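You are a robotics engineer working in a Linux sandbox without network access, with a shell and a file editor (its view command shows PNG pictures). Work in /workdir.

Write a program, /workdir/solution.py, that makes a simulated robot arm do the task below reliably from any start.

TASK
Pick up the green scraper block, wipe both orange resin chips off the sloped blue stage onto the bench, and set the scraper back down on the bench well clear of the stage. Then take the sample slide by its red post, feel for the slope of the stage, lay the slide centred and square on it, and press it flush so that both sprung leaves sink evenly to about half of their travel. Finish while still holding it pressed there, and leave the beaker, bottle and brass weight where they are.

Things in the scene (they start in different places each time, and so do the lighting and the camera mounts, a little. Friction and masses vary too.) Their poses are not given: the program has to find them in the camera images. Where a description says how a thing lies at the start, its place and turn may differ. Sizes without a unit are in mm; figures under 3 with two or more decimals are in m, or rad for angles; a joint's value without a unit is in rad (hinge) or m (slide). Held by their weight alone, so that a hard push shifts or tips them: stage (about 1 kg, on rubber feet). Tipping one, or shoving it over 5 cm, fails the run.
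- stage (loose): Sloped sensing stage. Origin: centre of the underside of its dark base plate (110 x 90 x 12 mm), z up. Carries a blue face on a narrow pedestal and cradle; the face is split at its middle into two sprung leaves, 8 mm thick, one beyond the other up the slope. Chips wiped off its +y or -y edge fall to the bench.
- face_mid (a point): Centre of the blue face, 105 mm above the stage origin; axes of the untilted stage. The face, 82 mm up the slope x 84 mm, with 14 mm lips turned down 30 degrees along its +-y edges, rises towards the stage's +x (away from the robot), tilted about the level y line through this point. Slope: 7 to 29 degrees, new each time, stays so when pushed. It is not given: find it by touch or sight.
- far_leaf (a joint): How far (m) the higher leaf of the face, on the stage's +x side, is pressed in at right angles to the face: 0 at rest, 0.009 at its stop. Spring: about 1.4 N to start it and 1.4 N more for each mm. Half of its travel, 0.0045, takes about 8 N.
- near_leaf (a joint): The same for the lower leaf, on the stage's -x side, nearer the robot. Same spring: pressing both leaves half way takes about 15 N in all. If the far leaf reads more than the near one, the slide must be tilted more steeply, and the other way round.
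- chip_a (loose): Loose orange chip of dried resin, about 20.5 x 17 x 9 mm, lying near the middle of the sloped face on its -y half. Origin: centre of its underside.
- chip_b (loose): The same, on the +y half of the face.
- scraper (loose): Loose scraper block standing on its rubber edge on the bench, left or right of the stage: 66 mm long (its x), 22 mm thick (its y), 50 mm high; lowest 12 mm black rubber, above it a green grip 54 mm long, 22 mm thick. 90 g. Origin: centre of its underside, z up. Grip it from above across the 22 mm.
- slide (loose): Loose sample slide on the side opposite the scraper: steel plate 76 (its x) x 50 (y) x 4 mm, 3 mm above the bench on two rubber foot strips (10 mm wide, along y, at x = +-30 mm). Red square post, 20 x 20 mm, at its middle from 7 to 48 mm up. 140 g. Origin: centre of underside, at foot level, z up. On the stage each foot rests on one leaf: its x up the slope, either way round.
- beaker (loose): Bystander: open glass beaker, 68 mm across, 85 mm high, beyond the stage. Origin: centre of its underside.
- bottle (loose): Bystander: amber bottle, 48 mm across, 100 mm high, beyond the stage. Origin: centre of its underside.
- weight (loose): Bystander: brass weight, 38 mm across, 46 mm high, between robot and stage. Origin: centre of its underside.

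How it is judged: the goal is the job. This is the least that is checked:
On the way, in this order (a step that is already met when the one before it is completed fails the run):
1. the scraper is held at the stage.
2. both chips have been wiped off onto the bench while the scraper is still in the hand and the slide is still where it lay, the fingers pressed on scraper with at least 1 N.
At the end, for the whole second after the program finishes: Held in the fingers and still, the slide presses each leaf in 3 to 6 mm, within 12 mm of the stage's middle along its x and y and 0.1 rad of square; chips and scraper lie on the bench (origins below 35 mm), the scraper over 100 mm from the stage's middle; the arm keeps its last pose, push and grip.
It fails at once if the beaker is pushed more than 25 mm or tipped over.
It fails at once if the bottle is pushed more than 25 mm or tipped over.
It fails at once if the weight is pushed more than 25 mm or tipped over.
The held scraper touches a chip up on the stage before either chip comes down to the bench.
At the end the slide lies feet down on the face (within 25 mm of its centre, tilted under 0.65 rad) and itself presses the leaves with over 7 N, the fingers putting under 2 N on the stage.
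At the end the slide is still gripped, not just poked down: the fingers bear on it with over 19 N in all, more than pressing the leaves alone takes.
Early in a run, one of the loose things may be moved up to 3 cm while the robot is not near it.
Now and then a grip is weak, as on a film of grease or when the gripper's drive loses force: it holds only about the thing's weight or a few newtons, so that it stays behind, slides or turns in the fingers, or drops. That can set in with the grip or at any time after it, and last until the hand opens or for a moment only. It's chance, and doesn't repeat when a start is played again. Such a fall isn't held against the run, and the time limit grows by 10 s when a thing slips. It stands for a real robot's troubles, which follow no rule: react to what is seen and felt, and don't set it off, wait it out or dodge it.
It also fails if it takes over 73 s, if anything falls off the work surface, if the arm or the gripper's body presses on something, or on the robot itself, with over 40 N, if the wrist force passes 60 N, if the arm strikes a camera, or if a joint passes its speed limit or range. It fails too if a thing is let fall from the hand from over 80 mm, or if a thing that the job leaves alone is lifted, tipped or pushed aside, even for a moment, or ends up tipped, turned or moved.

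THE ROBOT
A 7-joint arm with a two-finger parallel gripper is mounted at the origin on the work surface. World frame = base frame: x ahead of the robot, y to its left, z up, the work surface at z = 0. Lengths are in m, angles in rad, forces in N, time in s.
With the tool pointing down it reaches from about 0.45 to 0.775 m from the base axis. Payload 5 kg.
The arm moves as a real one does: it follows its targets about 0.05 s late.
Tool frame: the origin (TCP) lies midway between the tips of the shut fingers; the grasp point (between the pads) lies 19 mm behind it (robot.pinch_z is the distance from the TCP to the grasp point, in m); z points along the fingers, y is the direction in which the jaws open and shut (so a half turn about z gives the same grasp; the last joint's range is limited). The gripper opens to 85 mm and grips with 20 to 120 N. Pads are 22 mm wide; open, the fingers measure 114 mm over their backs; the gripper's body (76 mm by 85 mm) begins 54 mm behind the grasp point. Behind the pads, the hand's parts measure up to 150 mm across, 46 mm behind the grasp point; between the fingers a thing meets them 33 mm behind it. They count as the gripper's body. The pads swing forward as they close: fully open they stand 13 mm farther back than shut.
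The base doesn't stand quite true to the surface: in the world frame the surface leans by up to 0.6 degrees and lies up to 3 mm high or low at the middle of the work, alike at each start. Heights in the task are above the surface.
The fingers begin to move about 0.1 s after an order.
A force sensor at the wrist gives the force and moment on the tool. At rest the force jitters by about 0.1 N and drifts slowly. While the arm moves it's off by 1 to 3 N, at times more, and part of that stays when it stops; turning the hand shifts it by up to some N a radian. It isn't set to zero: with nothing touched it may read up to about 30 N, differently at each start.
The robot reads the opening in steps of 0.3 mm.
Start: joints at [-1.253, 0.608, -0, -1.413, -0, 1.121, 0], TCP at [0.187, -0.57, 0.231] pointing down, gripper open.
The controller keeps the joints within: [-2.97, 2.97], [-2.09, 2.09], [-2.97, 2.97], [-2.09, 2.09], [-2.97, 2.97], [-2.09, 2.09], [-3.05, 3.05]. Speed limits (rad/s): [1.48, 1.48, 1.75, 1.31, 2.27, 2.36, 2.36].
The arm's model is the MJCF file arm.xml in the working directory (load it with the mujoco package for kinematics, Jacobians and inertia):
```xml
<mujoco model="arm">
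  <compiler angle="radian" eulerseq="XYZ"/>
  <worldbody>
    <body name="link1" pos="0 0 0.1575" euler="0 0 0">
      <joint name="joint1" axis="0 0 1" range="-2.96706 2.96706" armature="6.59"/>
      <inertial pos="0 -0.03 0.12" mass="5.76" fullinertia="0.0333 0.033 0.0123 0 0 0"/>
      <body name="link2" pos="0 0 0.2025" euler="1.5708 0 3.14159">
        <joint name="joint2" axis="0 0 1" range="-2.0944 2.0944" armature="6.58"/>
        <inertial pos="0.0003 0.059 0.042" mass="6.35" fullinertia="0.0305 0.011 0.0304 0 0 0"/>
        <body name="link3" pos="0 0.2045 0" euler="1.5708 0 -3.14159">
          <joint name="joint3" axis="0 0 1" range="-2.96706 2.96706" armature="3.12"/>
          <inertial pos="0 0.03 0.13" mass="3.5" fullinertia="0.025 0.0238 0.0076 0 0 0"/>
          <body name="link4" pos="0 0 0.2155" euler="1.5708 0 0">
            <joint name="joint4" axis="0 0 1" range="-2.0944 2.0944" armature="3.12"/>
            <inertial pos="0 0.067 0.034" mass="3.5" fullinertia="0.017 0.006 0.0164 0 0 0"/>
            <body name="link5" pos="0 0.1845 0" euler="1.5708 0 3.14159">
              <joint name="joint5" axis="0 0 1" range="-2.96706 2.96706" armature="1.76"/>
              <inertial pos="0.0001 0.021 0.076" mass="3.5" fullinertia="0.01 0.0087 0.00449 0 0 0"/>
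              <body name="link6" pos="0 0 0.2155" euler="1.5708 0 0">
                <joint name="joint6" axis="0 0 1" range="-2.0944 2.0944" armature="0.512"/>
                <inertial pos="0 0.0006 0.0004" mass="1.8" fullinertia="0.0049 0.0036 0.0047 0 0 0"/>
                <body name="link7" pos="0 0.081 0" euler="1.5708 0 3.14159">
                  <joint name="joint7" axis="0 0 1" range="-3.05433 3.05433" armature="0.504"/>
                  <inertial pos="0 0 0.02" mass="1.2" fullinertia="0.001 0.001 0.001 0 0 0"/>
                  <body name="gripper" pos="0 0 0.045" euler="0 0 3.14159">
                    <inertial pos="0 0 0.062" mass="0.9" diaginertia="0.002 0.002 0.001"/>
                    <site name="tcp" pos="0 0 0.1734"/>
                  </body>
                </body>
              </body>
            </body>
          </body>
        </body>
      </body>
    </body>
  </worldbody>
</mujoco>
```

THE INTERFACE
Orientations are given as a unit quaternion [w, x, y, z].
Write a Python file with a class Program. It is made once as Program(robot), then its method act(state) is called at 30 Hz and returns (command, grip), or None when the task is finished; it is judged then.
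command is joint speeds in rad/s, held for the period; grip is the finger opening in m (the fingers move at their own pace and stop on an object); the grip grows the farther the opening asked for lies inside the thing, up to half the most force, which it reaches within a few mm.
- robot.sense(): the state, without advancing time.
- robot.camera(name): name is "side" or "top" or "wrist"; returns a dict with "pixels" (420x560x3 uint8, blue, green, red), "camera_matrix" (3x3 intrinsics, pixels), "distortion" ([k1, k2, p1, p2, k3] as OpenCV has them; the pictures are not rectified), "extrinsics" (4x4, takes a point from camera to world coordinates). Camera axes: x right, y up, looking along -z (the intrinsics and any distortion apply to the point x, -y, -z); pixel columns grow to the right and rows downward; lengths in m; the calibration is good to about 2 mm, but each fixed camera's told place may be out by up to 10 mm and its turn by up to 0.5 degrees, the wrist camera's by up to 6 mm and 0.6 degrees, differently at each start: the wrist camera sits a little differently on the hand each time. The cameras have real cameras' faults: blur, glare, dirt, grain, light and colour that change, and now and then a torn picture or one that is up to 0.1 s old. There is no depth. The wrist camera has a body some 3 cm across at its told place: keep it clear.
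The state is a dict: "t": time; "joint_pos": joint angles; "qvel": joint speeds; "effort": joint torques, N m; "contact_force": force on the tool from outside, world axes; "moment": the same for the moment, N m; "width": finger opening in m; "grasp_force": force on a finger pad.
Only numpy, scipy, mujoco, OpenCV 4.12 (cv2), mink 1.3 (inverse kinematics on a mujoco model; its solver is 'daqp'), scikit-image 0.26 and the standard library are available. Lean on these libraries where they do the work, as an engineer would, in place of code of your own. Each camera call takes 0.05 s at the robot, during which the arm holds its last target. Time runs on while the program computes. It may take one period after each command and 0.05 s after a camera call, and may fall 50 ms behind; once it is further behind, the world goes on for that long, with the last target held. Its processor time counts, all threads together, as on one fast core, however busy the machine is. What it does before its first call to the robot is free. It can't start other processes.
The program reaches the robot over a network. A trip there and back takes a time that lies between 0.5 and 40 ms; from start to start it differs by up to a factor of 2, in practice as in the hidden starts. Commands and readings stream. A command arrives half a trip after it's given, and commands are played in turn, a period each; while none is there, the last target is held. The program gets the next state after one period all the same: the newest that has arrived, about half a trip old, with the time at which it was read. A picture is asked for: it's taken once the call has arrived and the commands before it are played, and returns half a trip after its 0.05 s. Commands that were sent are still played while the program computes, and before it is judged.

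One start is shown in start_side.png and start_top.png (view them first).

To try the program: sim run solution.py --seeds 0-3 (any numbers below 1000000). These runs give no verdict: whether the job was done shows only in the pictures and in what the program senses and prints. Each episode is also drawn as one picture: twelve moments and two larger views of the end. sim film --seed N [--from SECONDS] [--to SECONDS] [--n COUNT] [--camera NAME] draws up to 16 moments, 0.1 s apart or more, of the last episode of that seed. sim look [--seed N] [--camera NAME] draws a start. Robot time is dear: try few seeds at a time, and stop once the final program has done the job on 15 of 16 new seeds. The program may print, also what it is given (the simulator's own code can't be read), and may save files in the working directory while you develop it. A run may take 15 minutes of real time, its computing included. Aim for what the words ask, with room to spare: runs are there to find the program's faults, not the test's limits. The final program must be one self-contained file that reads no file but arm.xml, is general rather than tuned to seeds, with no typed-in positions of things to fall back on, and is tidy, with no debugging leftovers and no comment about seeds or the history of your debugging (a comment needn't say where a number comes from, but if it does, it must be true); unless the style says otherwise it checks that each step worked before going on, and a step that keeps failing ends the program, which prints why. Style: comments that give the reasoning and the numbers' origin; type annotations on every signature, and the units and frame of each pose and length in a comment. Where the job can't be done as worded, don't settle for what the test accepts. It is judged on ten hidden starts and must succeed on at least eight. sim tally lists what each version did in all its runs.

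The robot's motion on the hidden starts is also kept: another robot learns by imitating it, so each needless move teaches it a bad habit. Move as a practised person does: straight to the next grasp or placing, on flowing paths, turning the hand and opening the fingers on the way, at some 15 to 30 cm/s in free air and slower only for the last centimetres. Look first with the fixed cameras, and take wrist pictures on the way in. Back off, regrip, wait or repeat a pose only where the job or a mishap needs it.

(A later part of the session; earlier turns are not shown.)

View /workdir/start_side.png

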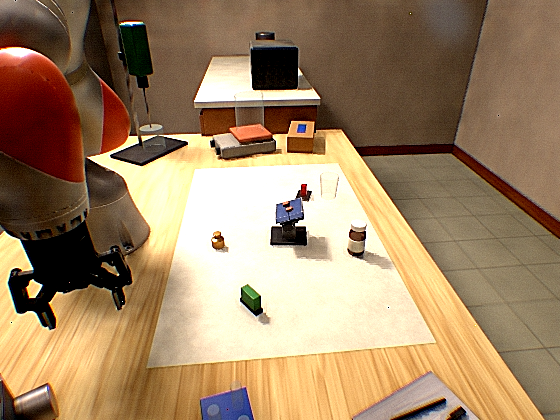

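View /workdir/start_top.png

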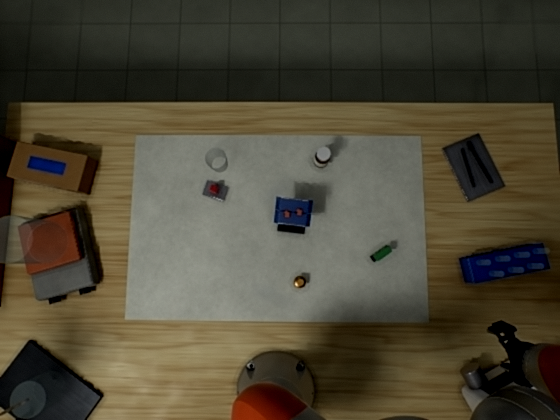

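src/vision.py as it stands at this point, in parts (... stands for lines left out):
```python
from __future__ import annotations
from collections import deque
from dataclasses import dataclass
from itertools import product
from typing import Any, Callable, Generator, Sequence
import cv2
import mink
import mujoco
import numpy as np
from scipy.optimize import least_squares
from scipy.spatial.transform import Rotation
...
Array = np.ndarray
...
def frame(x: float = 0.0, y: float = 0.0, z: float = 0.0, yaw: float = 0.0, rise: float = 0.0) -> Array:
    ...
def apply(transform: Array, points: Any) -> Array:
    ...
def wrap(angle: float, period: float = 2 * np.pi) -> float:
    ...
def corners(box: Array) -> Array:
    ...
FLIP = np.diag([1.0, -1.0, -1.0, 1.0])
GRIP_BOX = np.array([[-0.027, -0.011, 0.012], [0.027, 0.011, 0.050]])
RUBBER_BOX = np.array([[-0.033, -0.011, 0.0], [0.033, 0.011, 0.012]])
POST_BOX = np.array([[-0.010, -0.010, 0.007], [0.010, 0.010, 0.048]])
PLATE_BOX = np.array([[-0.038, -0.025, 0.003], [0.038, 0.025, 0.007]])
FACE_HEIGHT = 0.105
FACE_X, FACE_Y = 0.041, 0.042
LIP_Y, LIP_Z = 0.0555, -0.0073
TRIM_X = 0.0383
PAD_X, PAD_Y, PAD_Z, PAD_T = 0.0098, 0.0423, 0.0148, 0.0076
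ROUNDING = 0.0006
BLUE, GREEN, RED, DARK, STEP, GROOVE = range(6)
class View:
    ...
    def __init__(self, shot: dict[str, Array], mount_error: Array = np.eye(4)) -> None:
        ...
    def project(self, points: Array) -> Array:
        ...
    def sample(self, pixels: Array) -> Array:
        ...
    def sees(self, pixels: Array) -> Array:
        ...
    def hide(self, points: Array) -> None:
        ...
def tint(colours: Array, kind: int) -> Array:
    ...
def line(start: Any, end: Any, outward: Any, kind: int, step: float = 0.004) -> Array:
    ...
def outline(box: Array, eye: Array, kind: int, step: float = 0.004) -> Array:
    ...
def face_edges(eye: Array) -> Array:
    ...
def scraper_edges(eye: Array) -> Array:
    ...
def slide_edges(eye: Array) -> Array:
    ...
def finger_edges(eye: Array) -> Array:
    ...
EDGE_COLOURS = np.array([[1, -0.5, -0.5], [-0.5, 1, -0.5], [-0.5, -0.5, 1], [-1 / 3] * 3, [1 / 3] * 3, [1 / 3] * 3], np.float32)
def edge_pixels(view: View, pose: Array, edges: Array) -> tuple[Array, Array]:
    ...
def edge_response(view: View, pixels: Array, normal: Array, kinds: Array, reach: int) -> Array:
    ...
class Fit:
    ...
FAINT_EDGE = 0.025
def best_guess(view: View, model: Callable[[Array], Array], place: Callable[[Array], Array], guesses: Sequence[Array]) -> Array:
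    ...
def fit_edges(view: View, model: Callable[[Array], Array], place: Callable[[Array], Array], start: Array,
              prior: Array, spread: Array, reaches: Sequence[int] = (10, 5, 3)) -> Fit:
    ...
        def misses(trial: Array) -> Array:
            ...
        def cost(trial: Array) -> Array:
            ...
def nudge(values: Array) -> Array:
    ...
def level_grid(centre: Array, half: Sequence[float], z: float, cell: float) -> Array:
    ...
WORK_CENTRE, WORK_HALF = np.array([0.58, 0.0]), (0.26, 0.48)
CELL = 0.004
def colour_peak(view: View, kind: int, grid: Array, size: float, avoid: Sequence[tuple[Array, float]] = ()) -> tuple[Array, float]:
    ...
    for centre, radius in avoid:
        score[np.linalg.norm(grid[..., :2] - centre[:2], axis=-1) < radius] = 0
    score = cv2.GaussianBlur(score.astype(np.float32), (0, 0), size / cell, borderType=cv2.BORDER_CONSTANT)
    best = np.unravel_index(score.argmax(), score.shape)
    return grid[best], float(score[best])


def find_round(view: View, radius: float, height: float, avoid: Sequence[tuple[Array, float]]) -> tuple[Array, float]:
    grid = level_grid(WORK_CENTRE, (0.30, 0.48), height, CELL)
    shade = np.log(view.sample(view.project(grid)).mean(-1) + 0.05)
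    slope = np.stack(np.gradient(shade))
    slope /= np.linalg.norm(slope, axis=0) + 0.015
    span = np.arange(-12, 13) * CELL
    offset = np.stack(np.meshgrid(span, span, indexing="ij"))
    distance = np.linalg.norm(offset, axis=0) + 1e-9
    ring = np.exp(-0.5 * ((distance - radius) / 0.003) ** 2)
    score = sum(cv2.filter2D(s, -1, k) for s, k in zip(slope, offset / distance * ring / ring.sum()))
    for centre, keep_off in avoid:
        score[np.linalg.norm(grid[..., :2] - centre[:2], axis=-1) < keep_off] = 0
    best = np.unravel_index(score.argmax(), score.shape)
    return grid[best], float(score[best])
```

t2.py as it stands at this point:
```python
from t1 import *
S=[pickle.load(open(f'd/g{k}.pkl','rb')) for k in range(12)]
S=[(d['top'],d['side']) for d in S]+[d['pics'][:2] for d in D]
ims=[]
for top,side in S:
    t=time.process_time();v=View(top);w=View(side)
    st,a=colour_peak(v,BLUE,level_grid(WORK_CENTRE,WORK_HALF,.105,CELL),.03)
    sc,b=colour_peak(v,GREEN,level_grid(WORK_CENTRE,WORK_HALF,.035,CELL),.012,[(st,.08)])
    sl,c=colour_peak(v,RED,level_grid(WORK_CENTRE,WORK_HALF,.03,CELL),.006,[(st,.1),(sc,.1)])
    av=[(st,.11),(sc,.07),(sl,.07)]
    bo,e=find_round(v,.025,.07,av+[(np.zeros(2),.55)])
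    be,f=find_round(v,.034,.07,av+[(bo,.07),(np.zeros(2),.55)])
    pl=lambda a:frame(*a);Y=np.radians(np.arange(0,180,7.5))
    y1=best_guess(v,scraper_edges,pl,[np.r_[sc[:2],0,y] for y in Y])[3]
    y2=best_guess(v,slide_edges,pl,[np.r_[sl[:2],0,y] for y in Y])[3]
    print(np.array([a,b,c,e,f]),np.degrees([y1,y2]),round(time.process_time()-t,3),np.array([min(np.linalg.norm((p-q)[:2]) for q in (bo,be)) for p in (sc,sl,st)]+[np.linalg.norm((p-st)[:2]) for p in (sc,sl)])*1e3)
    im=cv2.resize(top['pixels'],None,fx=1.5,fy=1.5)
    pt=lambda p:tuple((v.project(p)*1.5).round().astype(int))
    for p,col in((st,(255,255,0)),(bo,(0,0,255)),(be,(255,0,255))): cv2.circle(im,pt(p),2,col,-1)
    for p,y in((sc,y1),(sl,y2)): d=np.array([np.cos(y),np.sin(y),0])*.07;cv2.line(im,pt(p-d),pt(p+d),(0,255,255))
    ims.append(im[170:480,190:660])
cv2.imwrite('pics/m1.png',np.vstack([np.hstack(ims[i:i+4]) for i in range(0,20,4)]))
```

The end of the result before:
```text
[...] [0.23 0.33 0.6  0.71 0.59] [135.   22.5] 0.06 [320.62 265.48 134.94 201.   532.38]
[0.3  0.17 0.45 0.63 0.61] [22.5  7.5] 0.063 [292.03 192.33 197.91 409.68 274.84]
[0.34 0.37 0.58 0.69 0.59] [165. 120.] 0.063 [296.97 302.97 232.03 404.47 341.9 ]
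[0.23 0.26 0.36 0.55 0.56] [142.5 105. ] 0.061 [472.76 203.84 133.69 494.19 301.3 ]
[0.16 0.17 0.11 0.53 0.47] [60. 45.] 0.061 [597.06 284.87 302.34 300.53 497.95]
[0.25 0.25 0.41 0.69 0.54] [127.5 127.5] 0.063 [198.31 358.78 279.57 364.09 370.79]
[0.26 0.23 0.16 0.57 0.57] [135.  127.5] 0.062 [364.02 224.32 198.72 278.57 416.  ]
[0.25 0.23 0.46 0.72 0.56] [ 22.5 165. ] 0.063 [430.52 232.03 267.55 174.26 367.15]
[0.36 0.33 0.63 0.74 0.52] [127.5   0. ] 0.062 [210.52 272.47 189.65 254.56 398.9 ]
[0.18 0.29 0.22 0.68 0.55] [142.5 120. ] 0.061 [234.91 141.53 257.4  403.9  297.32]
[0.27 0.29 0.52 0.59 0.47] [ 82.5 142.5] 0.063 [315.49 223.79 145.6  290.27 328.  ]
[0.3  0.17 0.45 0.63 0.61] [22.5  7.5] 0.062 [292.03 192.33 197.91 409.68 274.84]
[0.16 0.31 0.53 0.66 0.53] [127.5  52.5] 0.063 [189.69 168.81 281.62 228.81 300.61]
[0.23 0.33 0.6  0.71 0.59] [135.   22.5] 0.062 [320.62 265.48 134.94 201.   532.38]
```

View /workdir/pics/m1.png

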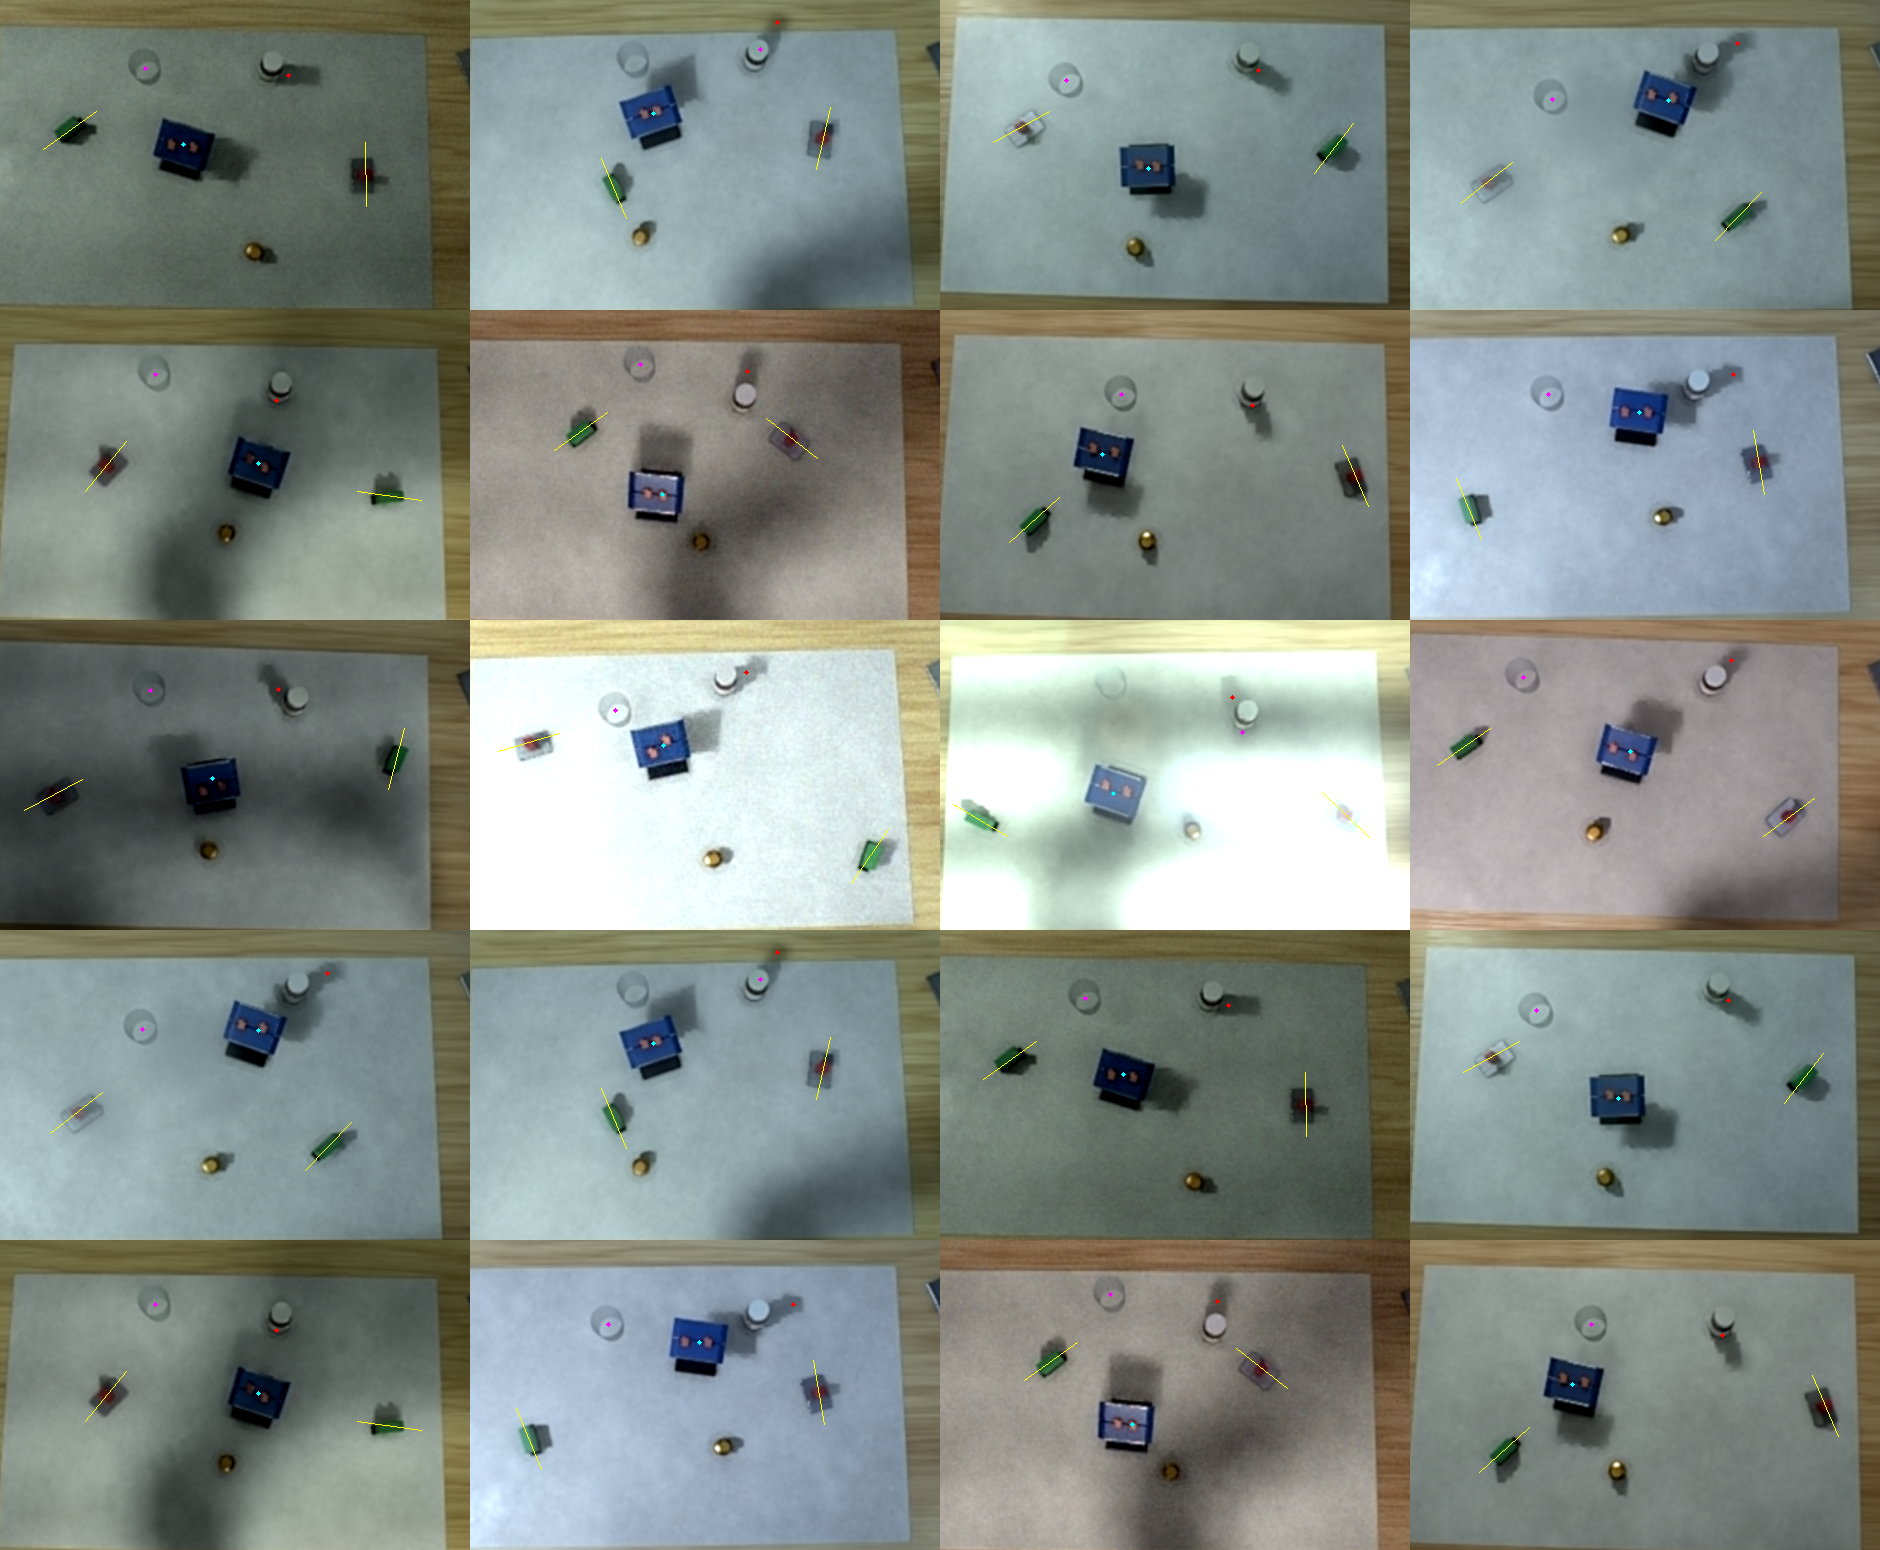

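```bash
cd /workdir; python - <<'E'
s=open('src/vision.py').read()
s=s.replace("def find_round(view: View, radius: float, height: float, avoid","def find_round(view: View, radius: float, height: float, bright: bool, avoid")
s=s.replace("    slope /= np.linalg.norm(slope, axis=0) + 0.015\n","    slope *= (-1 if bright else 1) / (np.linalg.norm(slope, axis=0) + 0.015)\n")
open('src/vision.py','w').write(s)
s=open('t2.py').read()
s=s.replace("find_round(v,.025,.07,av","find_round(v,.020,.1,True,av").replace("find_round(v,.034,.07,av+[(bo,.07)","find_round(v,.034,.07,False,av+[(bo,.13)").replace("[(st,.11),","[(st,.10),")
s=s.replace("range(0,20,4)","range(0,12,4)")
open('t2.py','w').write(s)
E
python t2.py | head -12
cat > src/task.py <<'E'


@dataclass(frozen=True)
class Thing:
    name: str
    colour: int
    handle: Array
    foot: Array
    edges: Callable[[Array], Array]
    grip_height: float

    @property
    def thickness(self) -> float:
        return 2 * self.handle[1, 1]


SCRAPER = Thing("scraper", GREEN, GRIP_BOX, RUBBER_BOX, scraper_edges, 0.036)
SLIDE = Thing("slide", RED, POST_BOX, PLATE_BOX, slide_edges, 0.035)


def posed(values: Array) -> Array:
    return frame(*values)


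def locate_thing(view: View, thing: Thing, near: Array, reach: float = 0.07) -> Fit:
    grid = level_grid(near, (reach, reach), near[2] + thing.handle[:, 2].mean(), 0.002)
    spot, _ = colour_peak(view, thing.colour, grid, 0.012)
    pixels = view.project(grid)
    strength = tint(view.sample(pixels), thing.colour) * (np.linalg.norm(grid - spot, axis=-1) < 0.045)
    middle = grid[strength >= 0.4 * strength.max()].mean(0)
    guesses = [np.r_[middle[:2], near[2], yaw] for yaw in np.arange(0, np.pi, 0.1)]
    start = best_guess(view, thing.edges, posed, guesses)
    return fit_edges(view, thing.edges, posed, start, start, np.array([0.05, 0.05, 0.0003, 1.0]), (8, 4, 3))


def rough_face(view: View, near: Array) -> Array:
    grid = level_grid(near, (0.11, 0.11), FACE_HEIGHT, 0.002)
    pixels = view.project(grid)
    strength = tint(view.sample(pixels), BLUE) * view.sees(pixels)
    mask = cv2.morphologyEx((strength >= 0.3 * np.percentile(strength, 98)).astype(np.uint8), cv2.MORPH_OPEN, np.ones((2, 2)))
    (x, y), _, angle = cv2.minAreaRect(grid[mask > 0][:, :2].astype(np.float32))
    return np.array([x, y, FACE_HEIGHT, wrap(np.radians(angle), np.pi / 2), np.radians(18)])


def locate_face(view: View, near: Array, known: bool) -> Fit:
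    spread = np.array([0.05, 0.05, 0.003, 1.0, 0.5])
    if known:
        fit = fit_edges(view, face_edges, posed, near, near, spread, (6, 4, 3))
        if fit.support > 0.75:
            return fit
    rough = rough_face(view, near)
    guesses = [rough + [dx, dy, 0, 0, rise] for dx, dy, rise in
               product((-0.005, 0, 0.005), (-0.012, -0.006, 0, 0.006, 0.012), (-0.1, 0.1))]
    start = best_guess(view, face_edges, posed, guesses)
    return fit_edges(view, face_edges, posed, start, rough, spread, (10, 6, 4, 3))


def chips_on_face(view: View, face: Array) -> Array:
    grid = level_grid(np.zeros(2), (FACE_X + 0.004, LIP_Y + 0.002), 0.006, 0.001)
    pixels = view.project(apply(frame(*face), grid))
    blue, _, red = np.moveaxis(view.sample(pixels), -1, 0)
    mask = ((red - blue) / (red + 0.15) > 0.2) & view.sees(pixels)
    return grid[cv2.morphologyEx(mask.astype(np.uint8), cv2.MORPH_OPEN, np.ones((5, 5))) > 0][:, :2]


PERIOD = 1 / 30
JOINT_SPEEDS = 0.85 * np.array([1.48, 1.48, 1.75, 1.31, 2.27, 2.36, 2.36])
CRUISE, ACCELERATION = 0.28, 0.8
POSE_SCALE = np.array([1, 1, 1, 0.16, 0.3])
CARRY_HEIGHT = 0.165
LOOK_SPEED = 0.06
Steps = Generator[tuple[Array, float], None, Any]


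class Failure(Exception):
    """The job cannot go on."""


class Mishap(Exception):
    """A step went wrong in a way that starting it afresh may mend."""


def plan_path(points: Array, speed: float, start_speed: float, end_speed: float) -> tuple[Array, Array]:
    scaled = points * POSE_SCALE
    scaled = scaled[np.r_[True, np.linalg.norm(np.diff(scaled, axis=0), axis=1) > 1e-6]]
    legs = np.linalg.norm(np.diff(scaled, axis=0), axis=1)
    if not len(legs):
        return np.zeros(1), points[-1:]
    u = np.linspace(0, 1, 40)[:, None]
    room = legs / 2
    room[[0, -1]] = legs[[0, -1]] * 0.75
    curve = [scaled[:1]]
    for i in range(1, len(legs)):
        before = scaled[i] + (scaled[i - 1] - scaled[i]) * min(0.11, room[i - 1]) / legs[i - 1]
        after = scaled[i] + (scaled[i + 1] - scaled[i]) * min(0.11, room[i]) / legs[i]
        curve.append((1 - u) ** 2 * before + 2 * u * (1 - u) * scaled[i] + u ** 2 * after)
    curve = np.vstack(curve + [scaled[-1:]])
    along = np.r_[0, np.cumsum(np.linalg.norm(np.diff(curve, axis=0), axis=1))]
    marks, gap = np.linspace(0, along[-1], max(20, round(along[-1] / 0.003)), retstep=True)
    curve = np.stack([np.interp(marks, along, column) for column in curve.T], 1)
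    bend = np.r_[0, np.linalg.norm(np.diff(curve, 2, axis=0), axis=1) / gap ** 2, 0]
    cap = np.minimum(speed ** 2, 1.5 * ACCELERATION / (bend + 1e-6))
    cap[[0, -1]] = min(start_speed, speed) ** 2, end_speed ** 2
    pace = np.sqrt(np.min(cap + 2 * ACCELERATION * np.abs(marks[:, None] - marks), axis=1))
    return np.r_[0, np.cumsum(2 * gap / (pace[1:] + pace[:-1]))], curve / POSE_SCALE


def azimuth(pose: Array) -> float:
    return float(np.arctan2(pose[1], pose[0]))


def strain(pose: Array) -> float:
    hand = frame(*pose)
    wrist = apply(hand, [0, 0, 0.2994]) - [0, 0, 0.36]
    span = np.linalg.norm(wrist)
    outward = wrist[:2] / np.linalg.norm(wrist[:2])
    dip = np.arccos(np.clip((span ** 2 + 0.40 ** 2 - 0.42 ** 2) / (2 * span * 0.40), -1, 1)) - np.arcsin(wrist[2] / span)
    bend = np.pi / 2 - dip + np.arcsin(hand[:2, 2] @ outward)
    turn = abs(wrap(pose[3] - azimuth(pose)))
    return max(0.428 - span, 0) + max(span - 0.80, 0) + 0.1 * max(0.33 - bend, 0) + 0.1 * max(turn - 2.3, 0)


HAND_BALLS = np.array([[0.082, -0.013, 0.144, 0.025], [0.025, 0, 0.088, 0.022], [-0.025, 0, 0.088, 0.022],
                       [0, 0.038, 0.062, 0.015], [0, -0.038, 0.062, 0.015], [0, 0.05, 0.1, 0.02], [0, -0.05, 0.1, 0.02]])


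def clearance(pose: Array, obstacles: Array) -> float:
    balls = apply(frame(*pose), HAND_BALLS[:, :3])[:, None]
    aside = np.linalg.norm(balls[..., :2] - obstacles[:, :2], axis=-1) - obstacles[:, 2]
    above = balls[..., 2] - obstacles[:, 3]
    return float(np.min(np.hypot(np.maximum(aside, 0), np.maximum(above, 0)) - HAND_BALLS[:, 3:]))


def hand_for(place: Array, grasp: Array) -> Array:
    hand = frame(*place) @ np.linalg.inv(grasp_frame(grasp))
    return np.r_[hand[:3, 3], place[3], place[4] - grasp[2]]


def grasp_frame(grasp: Array) -> Array:
    return frame(grasp[0], 0, grasp[1], 0, grasp[2])


def raised(pose: Array, height: float) -> Array:
    return np.r_[pose[:2], height, pose[3:]]


def on_face(face: Array, x: float, y: float, z: float) -> Array:
    return np.r_[apply(frame(*face), [x, y, z]), face[3:]]


class Program:
    def __init__(self, robot: Any) -> None:
        self.robot = robot
        model = mujoco.MjModel.from_xml_path("arm.xml")
        self.arm = mink.Configuration(model)
        self.reach_task = mink.FrameTask("tcp", "site", position_cost=1.0, orientation_cost=0.3, lm_damping=1e-2)
        self.elbow_task = mink.PostureTask(model, cost=[0, 0, 0.02, 0, 0, 0, 0])
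        self.elbow_task.set_target(np.zeros(7))
        self.limits = [mink.ConfigurationLimit(model, min_distance_from_limits=0.02)]
        self.state = robot.sense()
        self.joints = np.array(self.state["joint_pos"])
        hand = self.hand_frame(self.joints)
        self.pose = np.r_[hand[:3, 3], np.arctan2(hand[1, 0], hand[0, 0]), np.arcsin(hand[2, 0])]
        self.speed = 0.0
        self.opening = 0.085
        self.wrenches: deque[Array] = deque(maxlen=30)
        self.held: Thing | None = None
        self.grasp = np.zeros(3)
        self.mount_error = np.eye(4)
        self.places: dict[str, Array] = {}
        self.face = np.zeros(5)
        self.slopes: list[float] = []
        self.steps = self.job()

    def act(self, state: dict[str, Any]) -> tuple[Array, float] | None:
        self.state = state
        self.wrenches.append(np.r_[state["contact_force"], state["moment"]])
        try:
            return next(self.steps, None)
        except (Failure, Mishap) as reason:
            print(f"Stopped at {state['t']:.1f} s: {reason}")
            return None

    def hand_frame(self, joints: Array) -> Array:
        self.arm.update(joints)
        return self.arm.get_transform_frame_to_world("tcp", "site").as_matrix() @ FLIP

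    def wrench(self, count: int = 3) -> Array:
        return np.mean(list(self.wrenches)[-count:], axis=0)

    def step(self, pose: Array) -> Steps:
        self.arm.update(self.joints)
        self.reach_task.set_target(mink.SE3.from_matrix(frame(*pose) @ FLIP))
        for _ in range(2):
            move = mink.solve_ik(self.arm, [self.reach_task, self.elbow_task], 1.0, "daqp", damping=1e-6, limits=self.limits)
            self.arm.integrate_inplace(move, 1.0)
        if np.linalg.norm(self.reach_task.compute_error(self.arm)[:3]) > 0.01:
            raise Failure("the pose wanted is out of the arm's reach")
        speeds = (self.arm.q - self.joints) / PERIOD
        share = 1 / max(1.0, np.max(np.abs(speeds) / JOINT_SPEEDS))
        change = share * (pose - self.pose)
        self.joints = self.joints + share * speeds * PERIOD
        self.pose, self.speed = self.pose + change, np.linalg.norm(change * POSE_SCALE) / PERIOD
        yield share * speeds, self.opening
        if self.held and self.state["width"] < self.held.thickness - 0.005:
            raise Mishap(f"the {self.held.name} has left the fingers")
        return share

    def hold(self, seconds: float) -> Steps:
        for _ in range(round(seconds / PERIOD)):
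            yield from self.step(self.pose)

    def glide(self, points: Sequence[Array], speed: float = CRUISE, end_speed: float = 0.0,
              until: Callable[[], bool] | None = None) -> Steps:
        points = np.array([self.pose, *points])
        for point in points[1:]:
            point[3] = azimuth(point) + wrap(point[3] - azimuth(point))
        times, poses = plan_path(points, speed, self.speed, end_speed)
        clock = 0.0
        while clock < times[-1] - (PERIOD if end_speed else 0):
            share = yield from self.step(np.array([np.interp(clock + PERIOD, times, column) for column in poses.T]))
            clock += share * PERIOD
            if until and until():
                return True
        return False

    def route(self, *goals: Array, height: float) -> list[Array]:
        first = goals[0]
        points = [raised(self.pose, height)] if self.pose[2] < height - 0.01 else []
        start = points[0] if points else self.pose
        over = raised(first, max(height, first[2]))
        leg = np.linspace(start, over, 21)
        radii = np.hypot(leg[:, 0], leg[:, 1])
        if radii.min() < min(radii[0], radii[-1], 0.47) - 0.01:
            via = leg[radii.argmin()].copy()
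            via[:2] *= 0.47 / radii.min()
            points.append(via)
        return points + [over, *goals]

    def calibrate_wrist_camera(self) -> None:
        for _ in range(3):
            shot = self.robot.camera("wrist")
            view, told, edges = View(shot), shot["extrinsics"], finger_edges(np.zeros(3))
            hand = np.linalg.inv(told) @ self.hand_frame(self.state["joint_pos"])
            self.camera_in_hand = np.linalg.inv(hand)

            def place(error: Array) -> Array:
                return told @ np.linalg.inv(nudge(error)) @ hand

            guesses = [np.array([x, y, z, 0, 0, 0]) * 1e-3 for x, y, z in product(range(-6, 7, 2), range(-8, 9, 2), (-4, 0, 4))]
            start = best_guess(view, lambda eye: edges, place, guesses)
            fit = fit_edges(view, lambda eye: edges, place, start, np.zeros(6), np.repeat([0.004, 0.003], 3), (6, 4, 3))
            self.note("mount", fit, view)
            if fit.support > 0.7:
                self.mount_error = nudge(fit.values)
                return

    def wrist_view(self) -> tuple[View, Array]:
        shot = self.robot.camera("wrist")
        view = View(shot, self.mount_error)
        hand = shot["extrinsics"] @ np.linalg.inv(self.camera_in_hand)
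        half = self.state["width"] / 2
        for s in (-1, 1):
            for box in ([[-0.011, s * half, 0.0], [0.011, s * (half + 0.008), 0.04]],
                        [[-0.014, s * (half + 0.004), 0.022], [0.014, s * (half + 0.02), 0.05]],
                        [[-0.02, s * 0.012, 0.045], [0.02, s * 0.065, 0.08]]):
                view.hide(apply(hand, corners(np.array(box))))
        self.speed = min(self.speed, LOOK_SPEED)
        return view, hand

    def note(self, *args: Any) -> None:
        pass

    def survey(self) -> None:
        view = View(self.robot.camera("top"))
        spot, _ = colour_peak(view, BLUE, level_grid(WORK_CENTRE, WORK_HALF, FACE_HEIGHT, CELL), 0.03)
        self.face = rough_face(view, spot)
        taken = [(self.face, 0.10)]
        for thing in (SCRAPER, SLIDE):
            spot, _ = colour_peak(view, thing.colour, level_grid(WORK_CENTRE, WORK_HALF, 0.035, CELL), 0.008, taken)
            fit = locate_thing(view, thing, raised(spot, 0), 0.04)
            self.note("top " + thing.name, fit, view)
            self.places[thing.name] = np.r_[fit.values, 0]
            taken.append((spot, 0.07))
        taken.append((np.zeros(2), 0.55))
        bottle, _ = find_round(view, 0.020, 0.100, True, taken)
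        beaker, _ = find_round(view, 0.034, 0.070, False, taken + [(bottle, 0.13)])
        self.bystanders = np.array([[*bottle[:2], 0.024, 0.100], [*beaker[:2], 0.034, 0.085]])

    def choose_grasp(self, thing: Thing, place: Array) -> tuple[Array, Array]:
        face = self.face if thing is SLIDE else np.r_[self.face[:4], np.radians(29)]
        obstacles = np.vstack([self.bystanders, [*face[:2], 0.07, 0.125]])
        options = []
        for turn, tilt in product((0, np.pi), np.radians(np.arange(0, 23, 2))):
            turned = np.r_[place[:3], place[3] + turn, place[4] * np.cos(turn)]
            grasp = np.array([thing.grip_height * np.sin(tilt), self.robot.pinch_z - thing.grip_height * np.cos(tilt), tilt])
            hand = hand_for(turned, grasp)
            here = strain(hand) + strain(raised(hand, CARRY_HEIGHT))
            there = max(strain(hand_for(on_face(face, 0, y, 0), grasp)) for y in (-0.05, 0.05))
            twist = wrap(hand[3] - azimuth(hand))
            turning = abs(twist - wrap(self.pose[3] - azimuth(self.pose))) + abs(twist - wrap(face[3] - azimuth(face)))
            cost = 200 * here + 100 * there + 200 * max(0.02 - clearance(hand, obstacles), 0) + turning + tilt
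            options.append((cost, turned, grasp))
        return min(options, key=lambda option: option[0])[1:]

    def pick(self, thing: Thing) -> Steps:
        place, grasp = self.choose_grasp(thing, self.places[thing.name])
        hand = hand_for(place, grasp)
        yield from self.hold(PERIOD)
        self.opening = thing.thickness + 0.018
        yield from self.glide(self.route(raised(hand, place[2] + 0.11), height=CARRY_HEIGHT), end_speed=LOOK_SPEED)
        for _ in range(3):
            view, _ = self.wrist_view()
            fit = locate_thing(view, thing, place)
            self.note(thing.name, fit, view)
            if fit.support > 0.55:
                break
        else:
            raise Mishap(f"the {thing.name} is not seen where it was expected")
        place, grasp = self.choose_grasp(thing, np.r_[fit.values, 0])
        self.places[thing.name] = place
        hand = hand_for(place, grasp)
        yield from self.glide([raised(hand, hand[2] + 0.06), hand], speed=0.2)
        self.opening = thing.thickness - 0.010
        for _ in range(40):
            yield from self.hold(PERIOD)
            if self.state["grasp_force"] > 30:
                break
        else:
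            raise Mishap(f"the fingers did not take hold of the {thing.name}")
        self.held, self.grasp = thing, grasp
        self.note("grasp", np.r_[grasp, hand], None)

    def look_at_stage(self) -> View:
        for _ in range(3):
            view, hand = self.wrist_view()
            thing = self.held
            fit = fit_edges(view, thing.edges, lambda grasp: hand @ grasp_frame(grasp), self.grasp, self.grasp, np.array([0.01, 0.01, 0.2]))
            self.note("in hand", fit, view)
            for box in (thing.handle, thing.foot):
                view.hide(apply(hand @ grasp_frame(self.grasp), corners(box)))
            fit = locate_face(view, self.face, bool(self.slopes))
            self.note("face", fit, view)
            if fit.support > 0.6:
                self.slopes.append(fit.values[4])
                self.face = np.r_[fit.values[:4], np.mean(self.slopes)]
                return view
        raise Failure("the stage's face cannot be made out")

    def over_face(self, x: float, y: float, z: float) -> Array:
        return hand_for(on_face(self.face, x, y, z), self.grasp)

    def side_of(self, place: Array) -> float:
        return 1.0 if apply(np.linalg.inv(frame(*self.face)), place[:3])[1] > 0 else -1.0

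    def wipe(self) -> Steps:
        side = self.side_of(self.places["scraper"])
        look = self.over_face(0, -side * 0.055, 0.055)
        yield from self.glide(self.route(look, height=look[2]), end_speed=LOOK_SPEED / 2)
        chips = chips_on_face(self.look_at_stage(), self.face)
        self.note("chips", np.r_[chips.min(0), chips.max(0), len(chips) / 1000], None)
        start = -side * (max(np.max(-side * chips[:, 1]), 0.03) + 0.011 + 0.008)
        yield from self.glide([self.over_face(0, start, 0.025), self.over_face(0, start, 0.0025)], speed=0.15)
        self.note("sweep", self.pose, None)
        yield from self.glide([self.over_face(0, side * 0.055, 0.0025)], speed=0.09, end_speed=0.09)
        self.note("swept", self.pose, None)
        yield from self.glide([self.over_face(0, side * 0.075, 0.0025), self.over_face(0, side * 0.09, 0.04)], speed=0.2, end_speed=LOOK_SPEED)
        chips = chips_on_face(self.look_at_stage(), self.face)
        self.note("chips left", np.array([len(chips) / 1000]), None)

    def put_down(self) -> Steps:
        hand = hand_for(self.places[self.held.name], self.grasp)
        yield from self.glide(self.route(raised(hand, hand[2] + 0.006), height=self.pose[2]), end_speed=0.03)
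        self.note("lower", self.pose, None)
        yield from self.glide([hand], speed=0.03)
        self.opening, self.held = self.held.thickness + 0.018, None
        yield from self.hold(0.3)

    def press(self) -> Steps:
        side = self.side_of(self.places["slide"])
        look = self.over_face(0, side * 0.085, 0.055)
        yield from self.glide(self.route(look, height=look[2]), end_speed=LOOK_SPEED)
        self.look_at_stage()
        yield from self.glide([self.over_face(0, 0, 0.04), self.over_face(0, 0, 0.008)], speed=0.2, end_speed=0.01)
        self.note("press", np.r_[self.face], None)
        yield from self.glide([self.over_face(0, 0, -0.0045)], speed=0.008)
        yield from self.hold(0.5)
        for d in (0.03, -0.06, 0.03):
            self.face[4] += d
            self.note("tilt", np.r_[self.face], None)
            yield from self.glide([hand_for(on_face(self.face, 0, 0, -0.0045), self.grasp)], speed=0.015)
            yield from self.hold(0.4)
        self.note("end", self.pose, self.wrist_view()[0])

    def job(self) -> Steps:
        self.survey()
        self.calibrate_wrist_camera()
        yield from self.pick(SCRAPER)
        yield from self.wipe()
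        yield from self.put_down()
        yield from self.pick(SLIDE)
        yield from self.press()
E
cat > src/dev.py <<'E'

import pickle as _pk, os as _os, time as _tm
np.set_printoptions(precision=1,suppress=True,linewidth=200)
_Base=Program
class Program(_Base):
    def __init__(s,robot):
        s.L=dict(notes=[],st=[]); super().__init__(robot); s.id=f"{s.state['contact_force'][2]:.0f}_{_os.getpid()}"; print('log',s.id)
    def note(s,tag,fit,view):
        v=getattr(fit,'values',fit)
        print(f"{s.state['t']:.2f} {tag}",np.asarray(v)*1e3,*((round(fit.support,2),round(fit.seen,2)) if hasattr(fit,'support') else ()))
        s.L['notes'].append((s.state['t'],tag,np.array(v),getattr(fit,'dbg',None),None if view is None else dict(image=view.image.astype('f2'),pose=view.pose,matrix=view.matrix,distortion=view.distortion,hidden=view.hidden.copy()),s.grasp.copy()))
    def act(s,st):
        try: r=super().act(st)
        except Exception:
            import traceback; traceback.print_exc(); print(traceback.format_exc()); r=None
        s.L['st'].append((st,s.pose.copy(),s.opening,s.grasp.copy(),s.face.copy()))
        if r is None: _pk.dump(s.L,open(f'logs/{s.id}.pkl','wb'))
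        return r
E
mkdir -p logs; cat src/vision.py src/task.py src/dev.py > dev.py; sim run dev.py --seeds 0-3
```

View /workdir/pics/m1.png

```text
[0.36 0.33 0.63 0.8  0.52] [127.5   0. ] 0.066 [210.52 314.27 189.65 254.56 398.9 ]
[0.25 0.23 0.46 0.72 0.47] [ 22.5 165. ] 0.066 [274.02 230.51 100.   174.26 367.15]
[0.18 0.29 0.22 0.67 0.51] [142.5 120. ] 0.063 [223.46 140.   243.24 403.9  297.32]
[0.26 0.23 0.16 0.77 0.57] [135.  127.5] 0.061 [342.04 224.32 130.6  278.57 416.  ]
[0.27 0.29 0.52 0.82 0.47] [ 82.5 142.5] 0.064 [330.94 223.79 178.57 290.27 328.  ]
[0.16 0.31 0.53 0.82 0.53] [127.5  52.5] 0.063 [189.69 136.82 268.03 228.81 300.61]
[0.23 0.33 0.6  0.68 0.55] [135.   22.5] 0.063 [312.95 237.92 124.19 201.   532.38]
[0.3  0.17 0.45 0.81 0.61] [22.5  7.5] 0.063 [292.03 213.65 141.42 409.68 274.84]
[0.34 0.37 0.58 0.84 0.59] [165. 120.] 0.067 [255.81 302.97 232.03 404.47 341.9 ]
[0.23 0.26 0.36 0.7  0.49] [142.5 105. ] 0.06 [492.02 208.69 120.   494.19 301.3 ]
[0.16 0.17 0.11 0.81 0.43] [60. 45.] 0.065 [376.13 305.47 153.31 300.53 497.95]
[0.25 0.25 0.41 0.8  0.54] [127.5 127.5] 0.066 [198.31 340.94 237.66 364.09 370.79]
seed 0: ran (24.37 s, 0.05 s of it while the program computed)
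  peaks (forces smoothed over 0.04 s; joint_speed as a share of its limit): {'wrist_N': 12.67, 'joint_speed': 0.54}
  printed:
    log -19_13083
    0.00 top scraper [ 412.3 -243.7   -0.  2232.2] 1.0 1.0
    0.00 top slide [ 490.9  289.9   -0.  2861.6] 0.66 1.0
    0.00 mount [-1.8  4.2 -2.1  0.5 -1.7 -5.3] 0.97 1.0
    2.05 scraper [ 405.4 -243.6    0.  2291.2] 1.0 1.0
    3.04 grasp [   3.8  -17.1  104.7  404.1 -242.1   17.4 5432.8 -104.7]
    4.97 in hand [  5.1 -15.6 130.3] 1.0 0.42
    4.97 face [ 644.2  -88.3  104.3 -342.   425.6] 0.92 0.75
    4.97 chips [ -8.  -25.5  19.   30.5 517. ]
    5.62 sweep [ 651.4  -38.3  121.6 -342.   320.9]
    6.83 swept [ 616.7 -135.8  121.6 -342.   320.9]
    7.19 in hand [  2.2 -17.3  47.2] 0.94 0.43
    7.19 face [ 644.4  -88.5  105.4 -347.4  443.9] 0.92 0.98
    7.19 chips left [0.]
    8.71 lower [ 404.1 -242.1   24.1 -850.4 -104.7]
    12.84 slide [ 479.4  279.8   -0.1 2170.6] 0.89 1.0
    14.16 grasp [   1.2  -16.3   34.9  479.   280.4   16.2 5312.2  -34.9]
    16.12 in hand [  2.1 -13.3 -13.9] 0.85 0.4
    16.12 face [ 644.4  -88.1  104.7 -342.3  431.2] 0.98 0.81
    16.88 press [ 644.4  -88.1  104.7 -342.3  433.5]
    19.15 tilt [ 644.4  -88.1  104.7 -342.3  463.5]
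    20.22 tilt [ 644.4  -88.1  104.7 -342.3  403.5]
    21.95 tilt [ 644.4  -88.1  104.7 -342.3  433.5]
    23.02 end [ 639.2  -86.3  115.1 -342.3  398.6]
seed 1: ran (23.6 s, 0.05 s of it while the program computed)
  peaks (forces smoothed over 0.04 s; joint_speed as a share of its limit): {'wrist_N': 11.08, 'joint_speed': 0.39}
  printed:
    log -5_13086
    0.00 top scraper [468.6 170.5  -0.  562.6] 1.0 1.0
    0.00 top slide [ 568.7 -287.1   -0.  3359. ] 0.78 1.0
    0.00 mount [ 4.   3.1 -2.1  0.3 -1.2 -2.8] 0.97 1.0
    3.68 scraper [465.6 136.4   0.1 484.5] 1.0 0.92
    4.74 grasp [   5.   -16.9  139.6  463.3  135.2   17.5  484.5 -139.6]
    6.21 in hand [  6.3 -16.4 175.7] 0.75 0.47
    6.21 face [625.   66.9 105.  309.8 237.8] 0.91 0.81
    6.21 chips [-10.  -21.5  12.   21.5 606. ]
    6.83 sweep [633.   18.  123.8 309.8  98.1]
    7.99 swept [602.1 114.7 123.8 309.8  98.1]
    8.36 in hand [  4.2 -17.6 116.5] 0.92 0.5
    8.36 face [624.8  67.  105.1 312.7 249. ] 0.96 0.96
    8.36 chips left [0.]
    9.47 lower [ 463.3  135.2   25.2  484.5 -139.6]
    12.47 slide [ 573.9 -301.4   -0.  3002.5] 0.76 1.0
    13.59 grasp [   0.   -16.3    0.   573.9 -301.4   16.3 6144.    -0. ]
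    15.36 in hand [  1.2 -13.8 -36.2] 0.78 0.41
    15.36 face [625.1  66.9 105.3 310.8 242.7] 1.0 0.87
    16.12 press [625.1  66.9 105.3 310.8 243.2]
    18.38 tilt [625.1  66.9 105.3 310.8 273.2]
    19.45 tilt [625.1  66.9 105.3 310.8 213.2]
    21.18 tilt [625.1  66.9 105.3 310.8 243.2]
    22.25 end [622.4  66.  116.7 310.8 243.2]
seed 2: ran (26.5 s, 0.05 s of it while the program computed)
  peaks (forces smoothed over 0.04 s; joint_speed as a share of its limit): {'wrist_N': 32.8, 'joint_speed': 0.65}
  printed:
    log -17_13087
    0.00 top scraper [ 602.   318.    -0.  2258.1] 0.99 1.0
    0.00 top slide [ 511.4 -334.6    0.  3109.6] 1.0 1.0
    0.00 mount [-0.7  4.7  0.1  0.3  1.1  2.9] 0.97 1.0
    5.25 scraper [ 589.5  312.1   -0.1 2288.1] 0.87 1.0
    6.28 grasp [   7.5  -16.5  209.4  587.   315.    17.6 5429.7 -209.4]
    8.18 in hand [  4.9 -18.8 157.9] 1.0 0.43
    8.18 face [ 547.7   58.   105.1 -289.4  346. ] 0.85 0.77
    8.18 chips [-14.  -29.5  16.   30.5 585. ]
    8.72 sweep [ 523.6   14.   122.8 -289.4  136.5]
    9.89 swept [ 552.5  111.2  122.8 -289.4  136.5]
    10.26 in hand [  7.  -17.2 210.8] 0.97 0.42
    10.26 face [ 548.1   59.4  107.3 -291.6  373.7] 0.76 0.82
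    10.26 chips left [0.]
    11.64 lower [ 587.   315.    25.  -853.5 -209.4]
    15.41 slide [ 509.4 -306.8    0.     5.2] 0.94 1.0
    16.46 grasp [   1.2  -16.3   34.9  508.8 -306.8   16.3    5.2  -34.9]
    18.26 in hand [  1.9 -18.3   0.9] 0.83 0.44
    18.26 face [ 547.9   58.2  104.4 -290.4  357.1] 0.97 0.96
    19.02 press [ 547.9   58.2  104.4 -290.4  358.9]
    21.28 tilt [ 547.9   58.2  104.4 -290.4  388.9]
    22.35 tilt [ 547.9   58.2  104.4 -290.4  328.9]
    24.08 tilt [ 547.9   58.2  104.4 -290.4  358.9]
    25.15 end [ 543.4   59.6  115.2 -290.4  324. ]
seed 3: ran (24.62 s, 0.06 s of it while the program computed)
  peaks (forces smoothed over 0.04 s; joint_speed as a share of its limit): {'wrist_N': 12.32, 'joint_speed': 0.67}
  printed:
    log 1_13084
    0.00 top scraper [ 546.9 -371.9   -0.  2271.2] 1.0 1.0
    0.00 top slide [ 575.9  319.7   -0.  2839.7] 0.73 1.0
    0.00 mount [-0.1  1.  -4.   0.3 -1.  -3.1] 0.99 1.0
    2.13 scraper [ 544.6 -362.4    0.2 2302.6] 1.0 1.0
    3.12 grasp [  11.1  -15.5  314.2  540.8 -358.1   18.4 5444.2 -314.2]
    5.55 in hand [ 11.7 -14.7 334.7] 0.97 0.42
    5.55 face [488.7  35.3 105.1  54.8 158. ] 0.92 0.77
    5.55 chips [-10.  -26.5  15.   22.5 618. ]
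    6.24 sweep [ 477.    83.8  124.6   54.8 -156.2]
    7.41 swept [ 482.6  -17.9  124.6   54.8 -156.2]
    7.78 in hand [ 11.7 -14.3 331. ] 0.97 0.42
    7.78 face [489.6  35.3 106.   48.7 165.2] 0.94 1.0
    7.78 chips left [0.]
    9.62 lower [ 540.8 -358.1   25.5 -839.  -314.2]
    13.49 slide [ 572.9  316.3   -0.  2249.5] 0.8 1.0
    14.74 grasp [   0.   -16.3    0.   572.9  316.3   16.3 5391.1   -0. ]
    16.41 in hand [  0.7 -13.8 -49.6] 0.92 0.39
    16.41 face [488.7  35.9 105.7  55.5 167.3] 0.98 0.75
    17.17 press [488.7  35.9 105.7  55.5 163.5]
    19.40 tilt [488.7  35.9 105.7  55.5 193.5]
    20.47 tilt [488.7  35.9 105.7  55.5 133.5]
    22.20 tilt [488.7  35.9 105.7  55.5 163.5]
    23.27 end [486.8  35.8 117.4  55.5 163.5]
seed 0 drawn, picture: /workdir/pics/film_24_0.png
seed 1 drawn, picture: /workdir/pics/film_24_1.png
seed 2 drawn, picture: /workdir/pics/film_24_2.png
seed 3 drawn, picture: /workdir/pics/film_24_3.png
4 run
```

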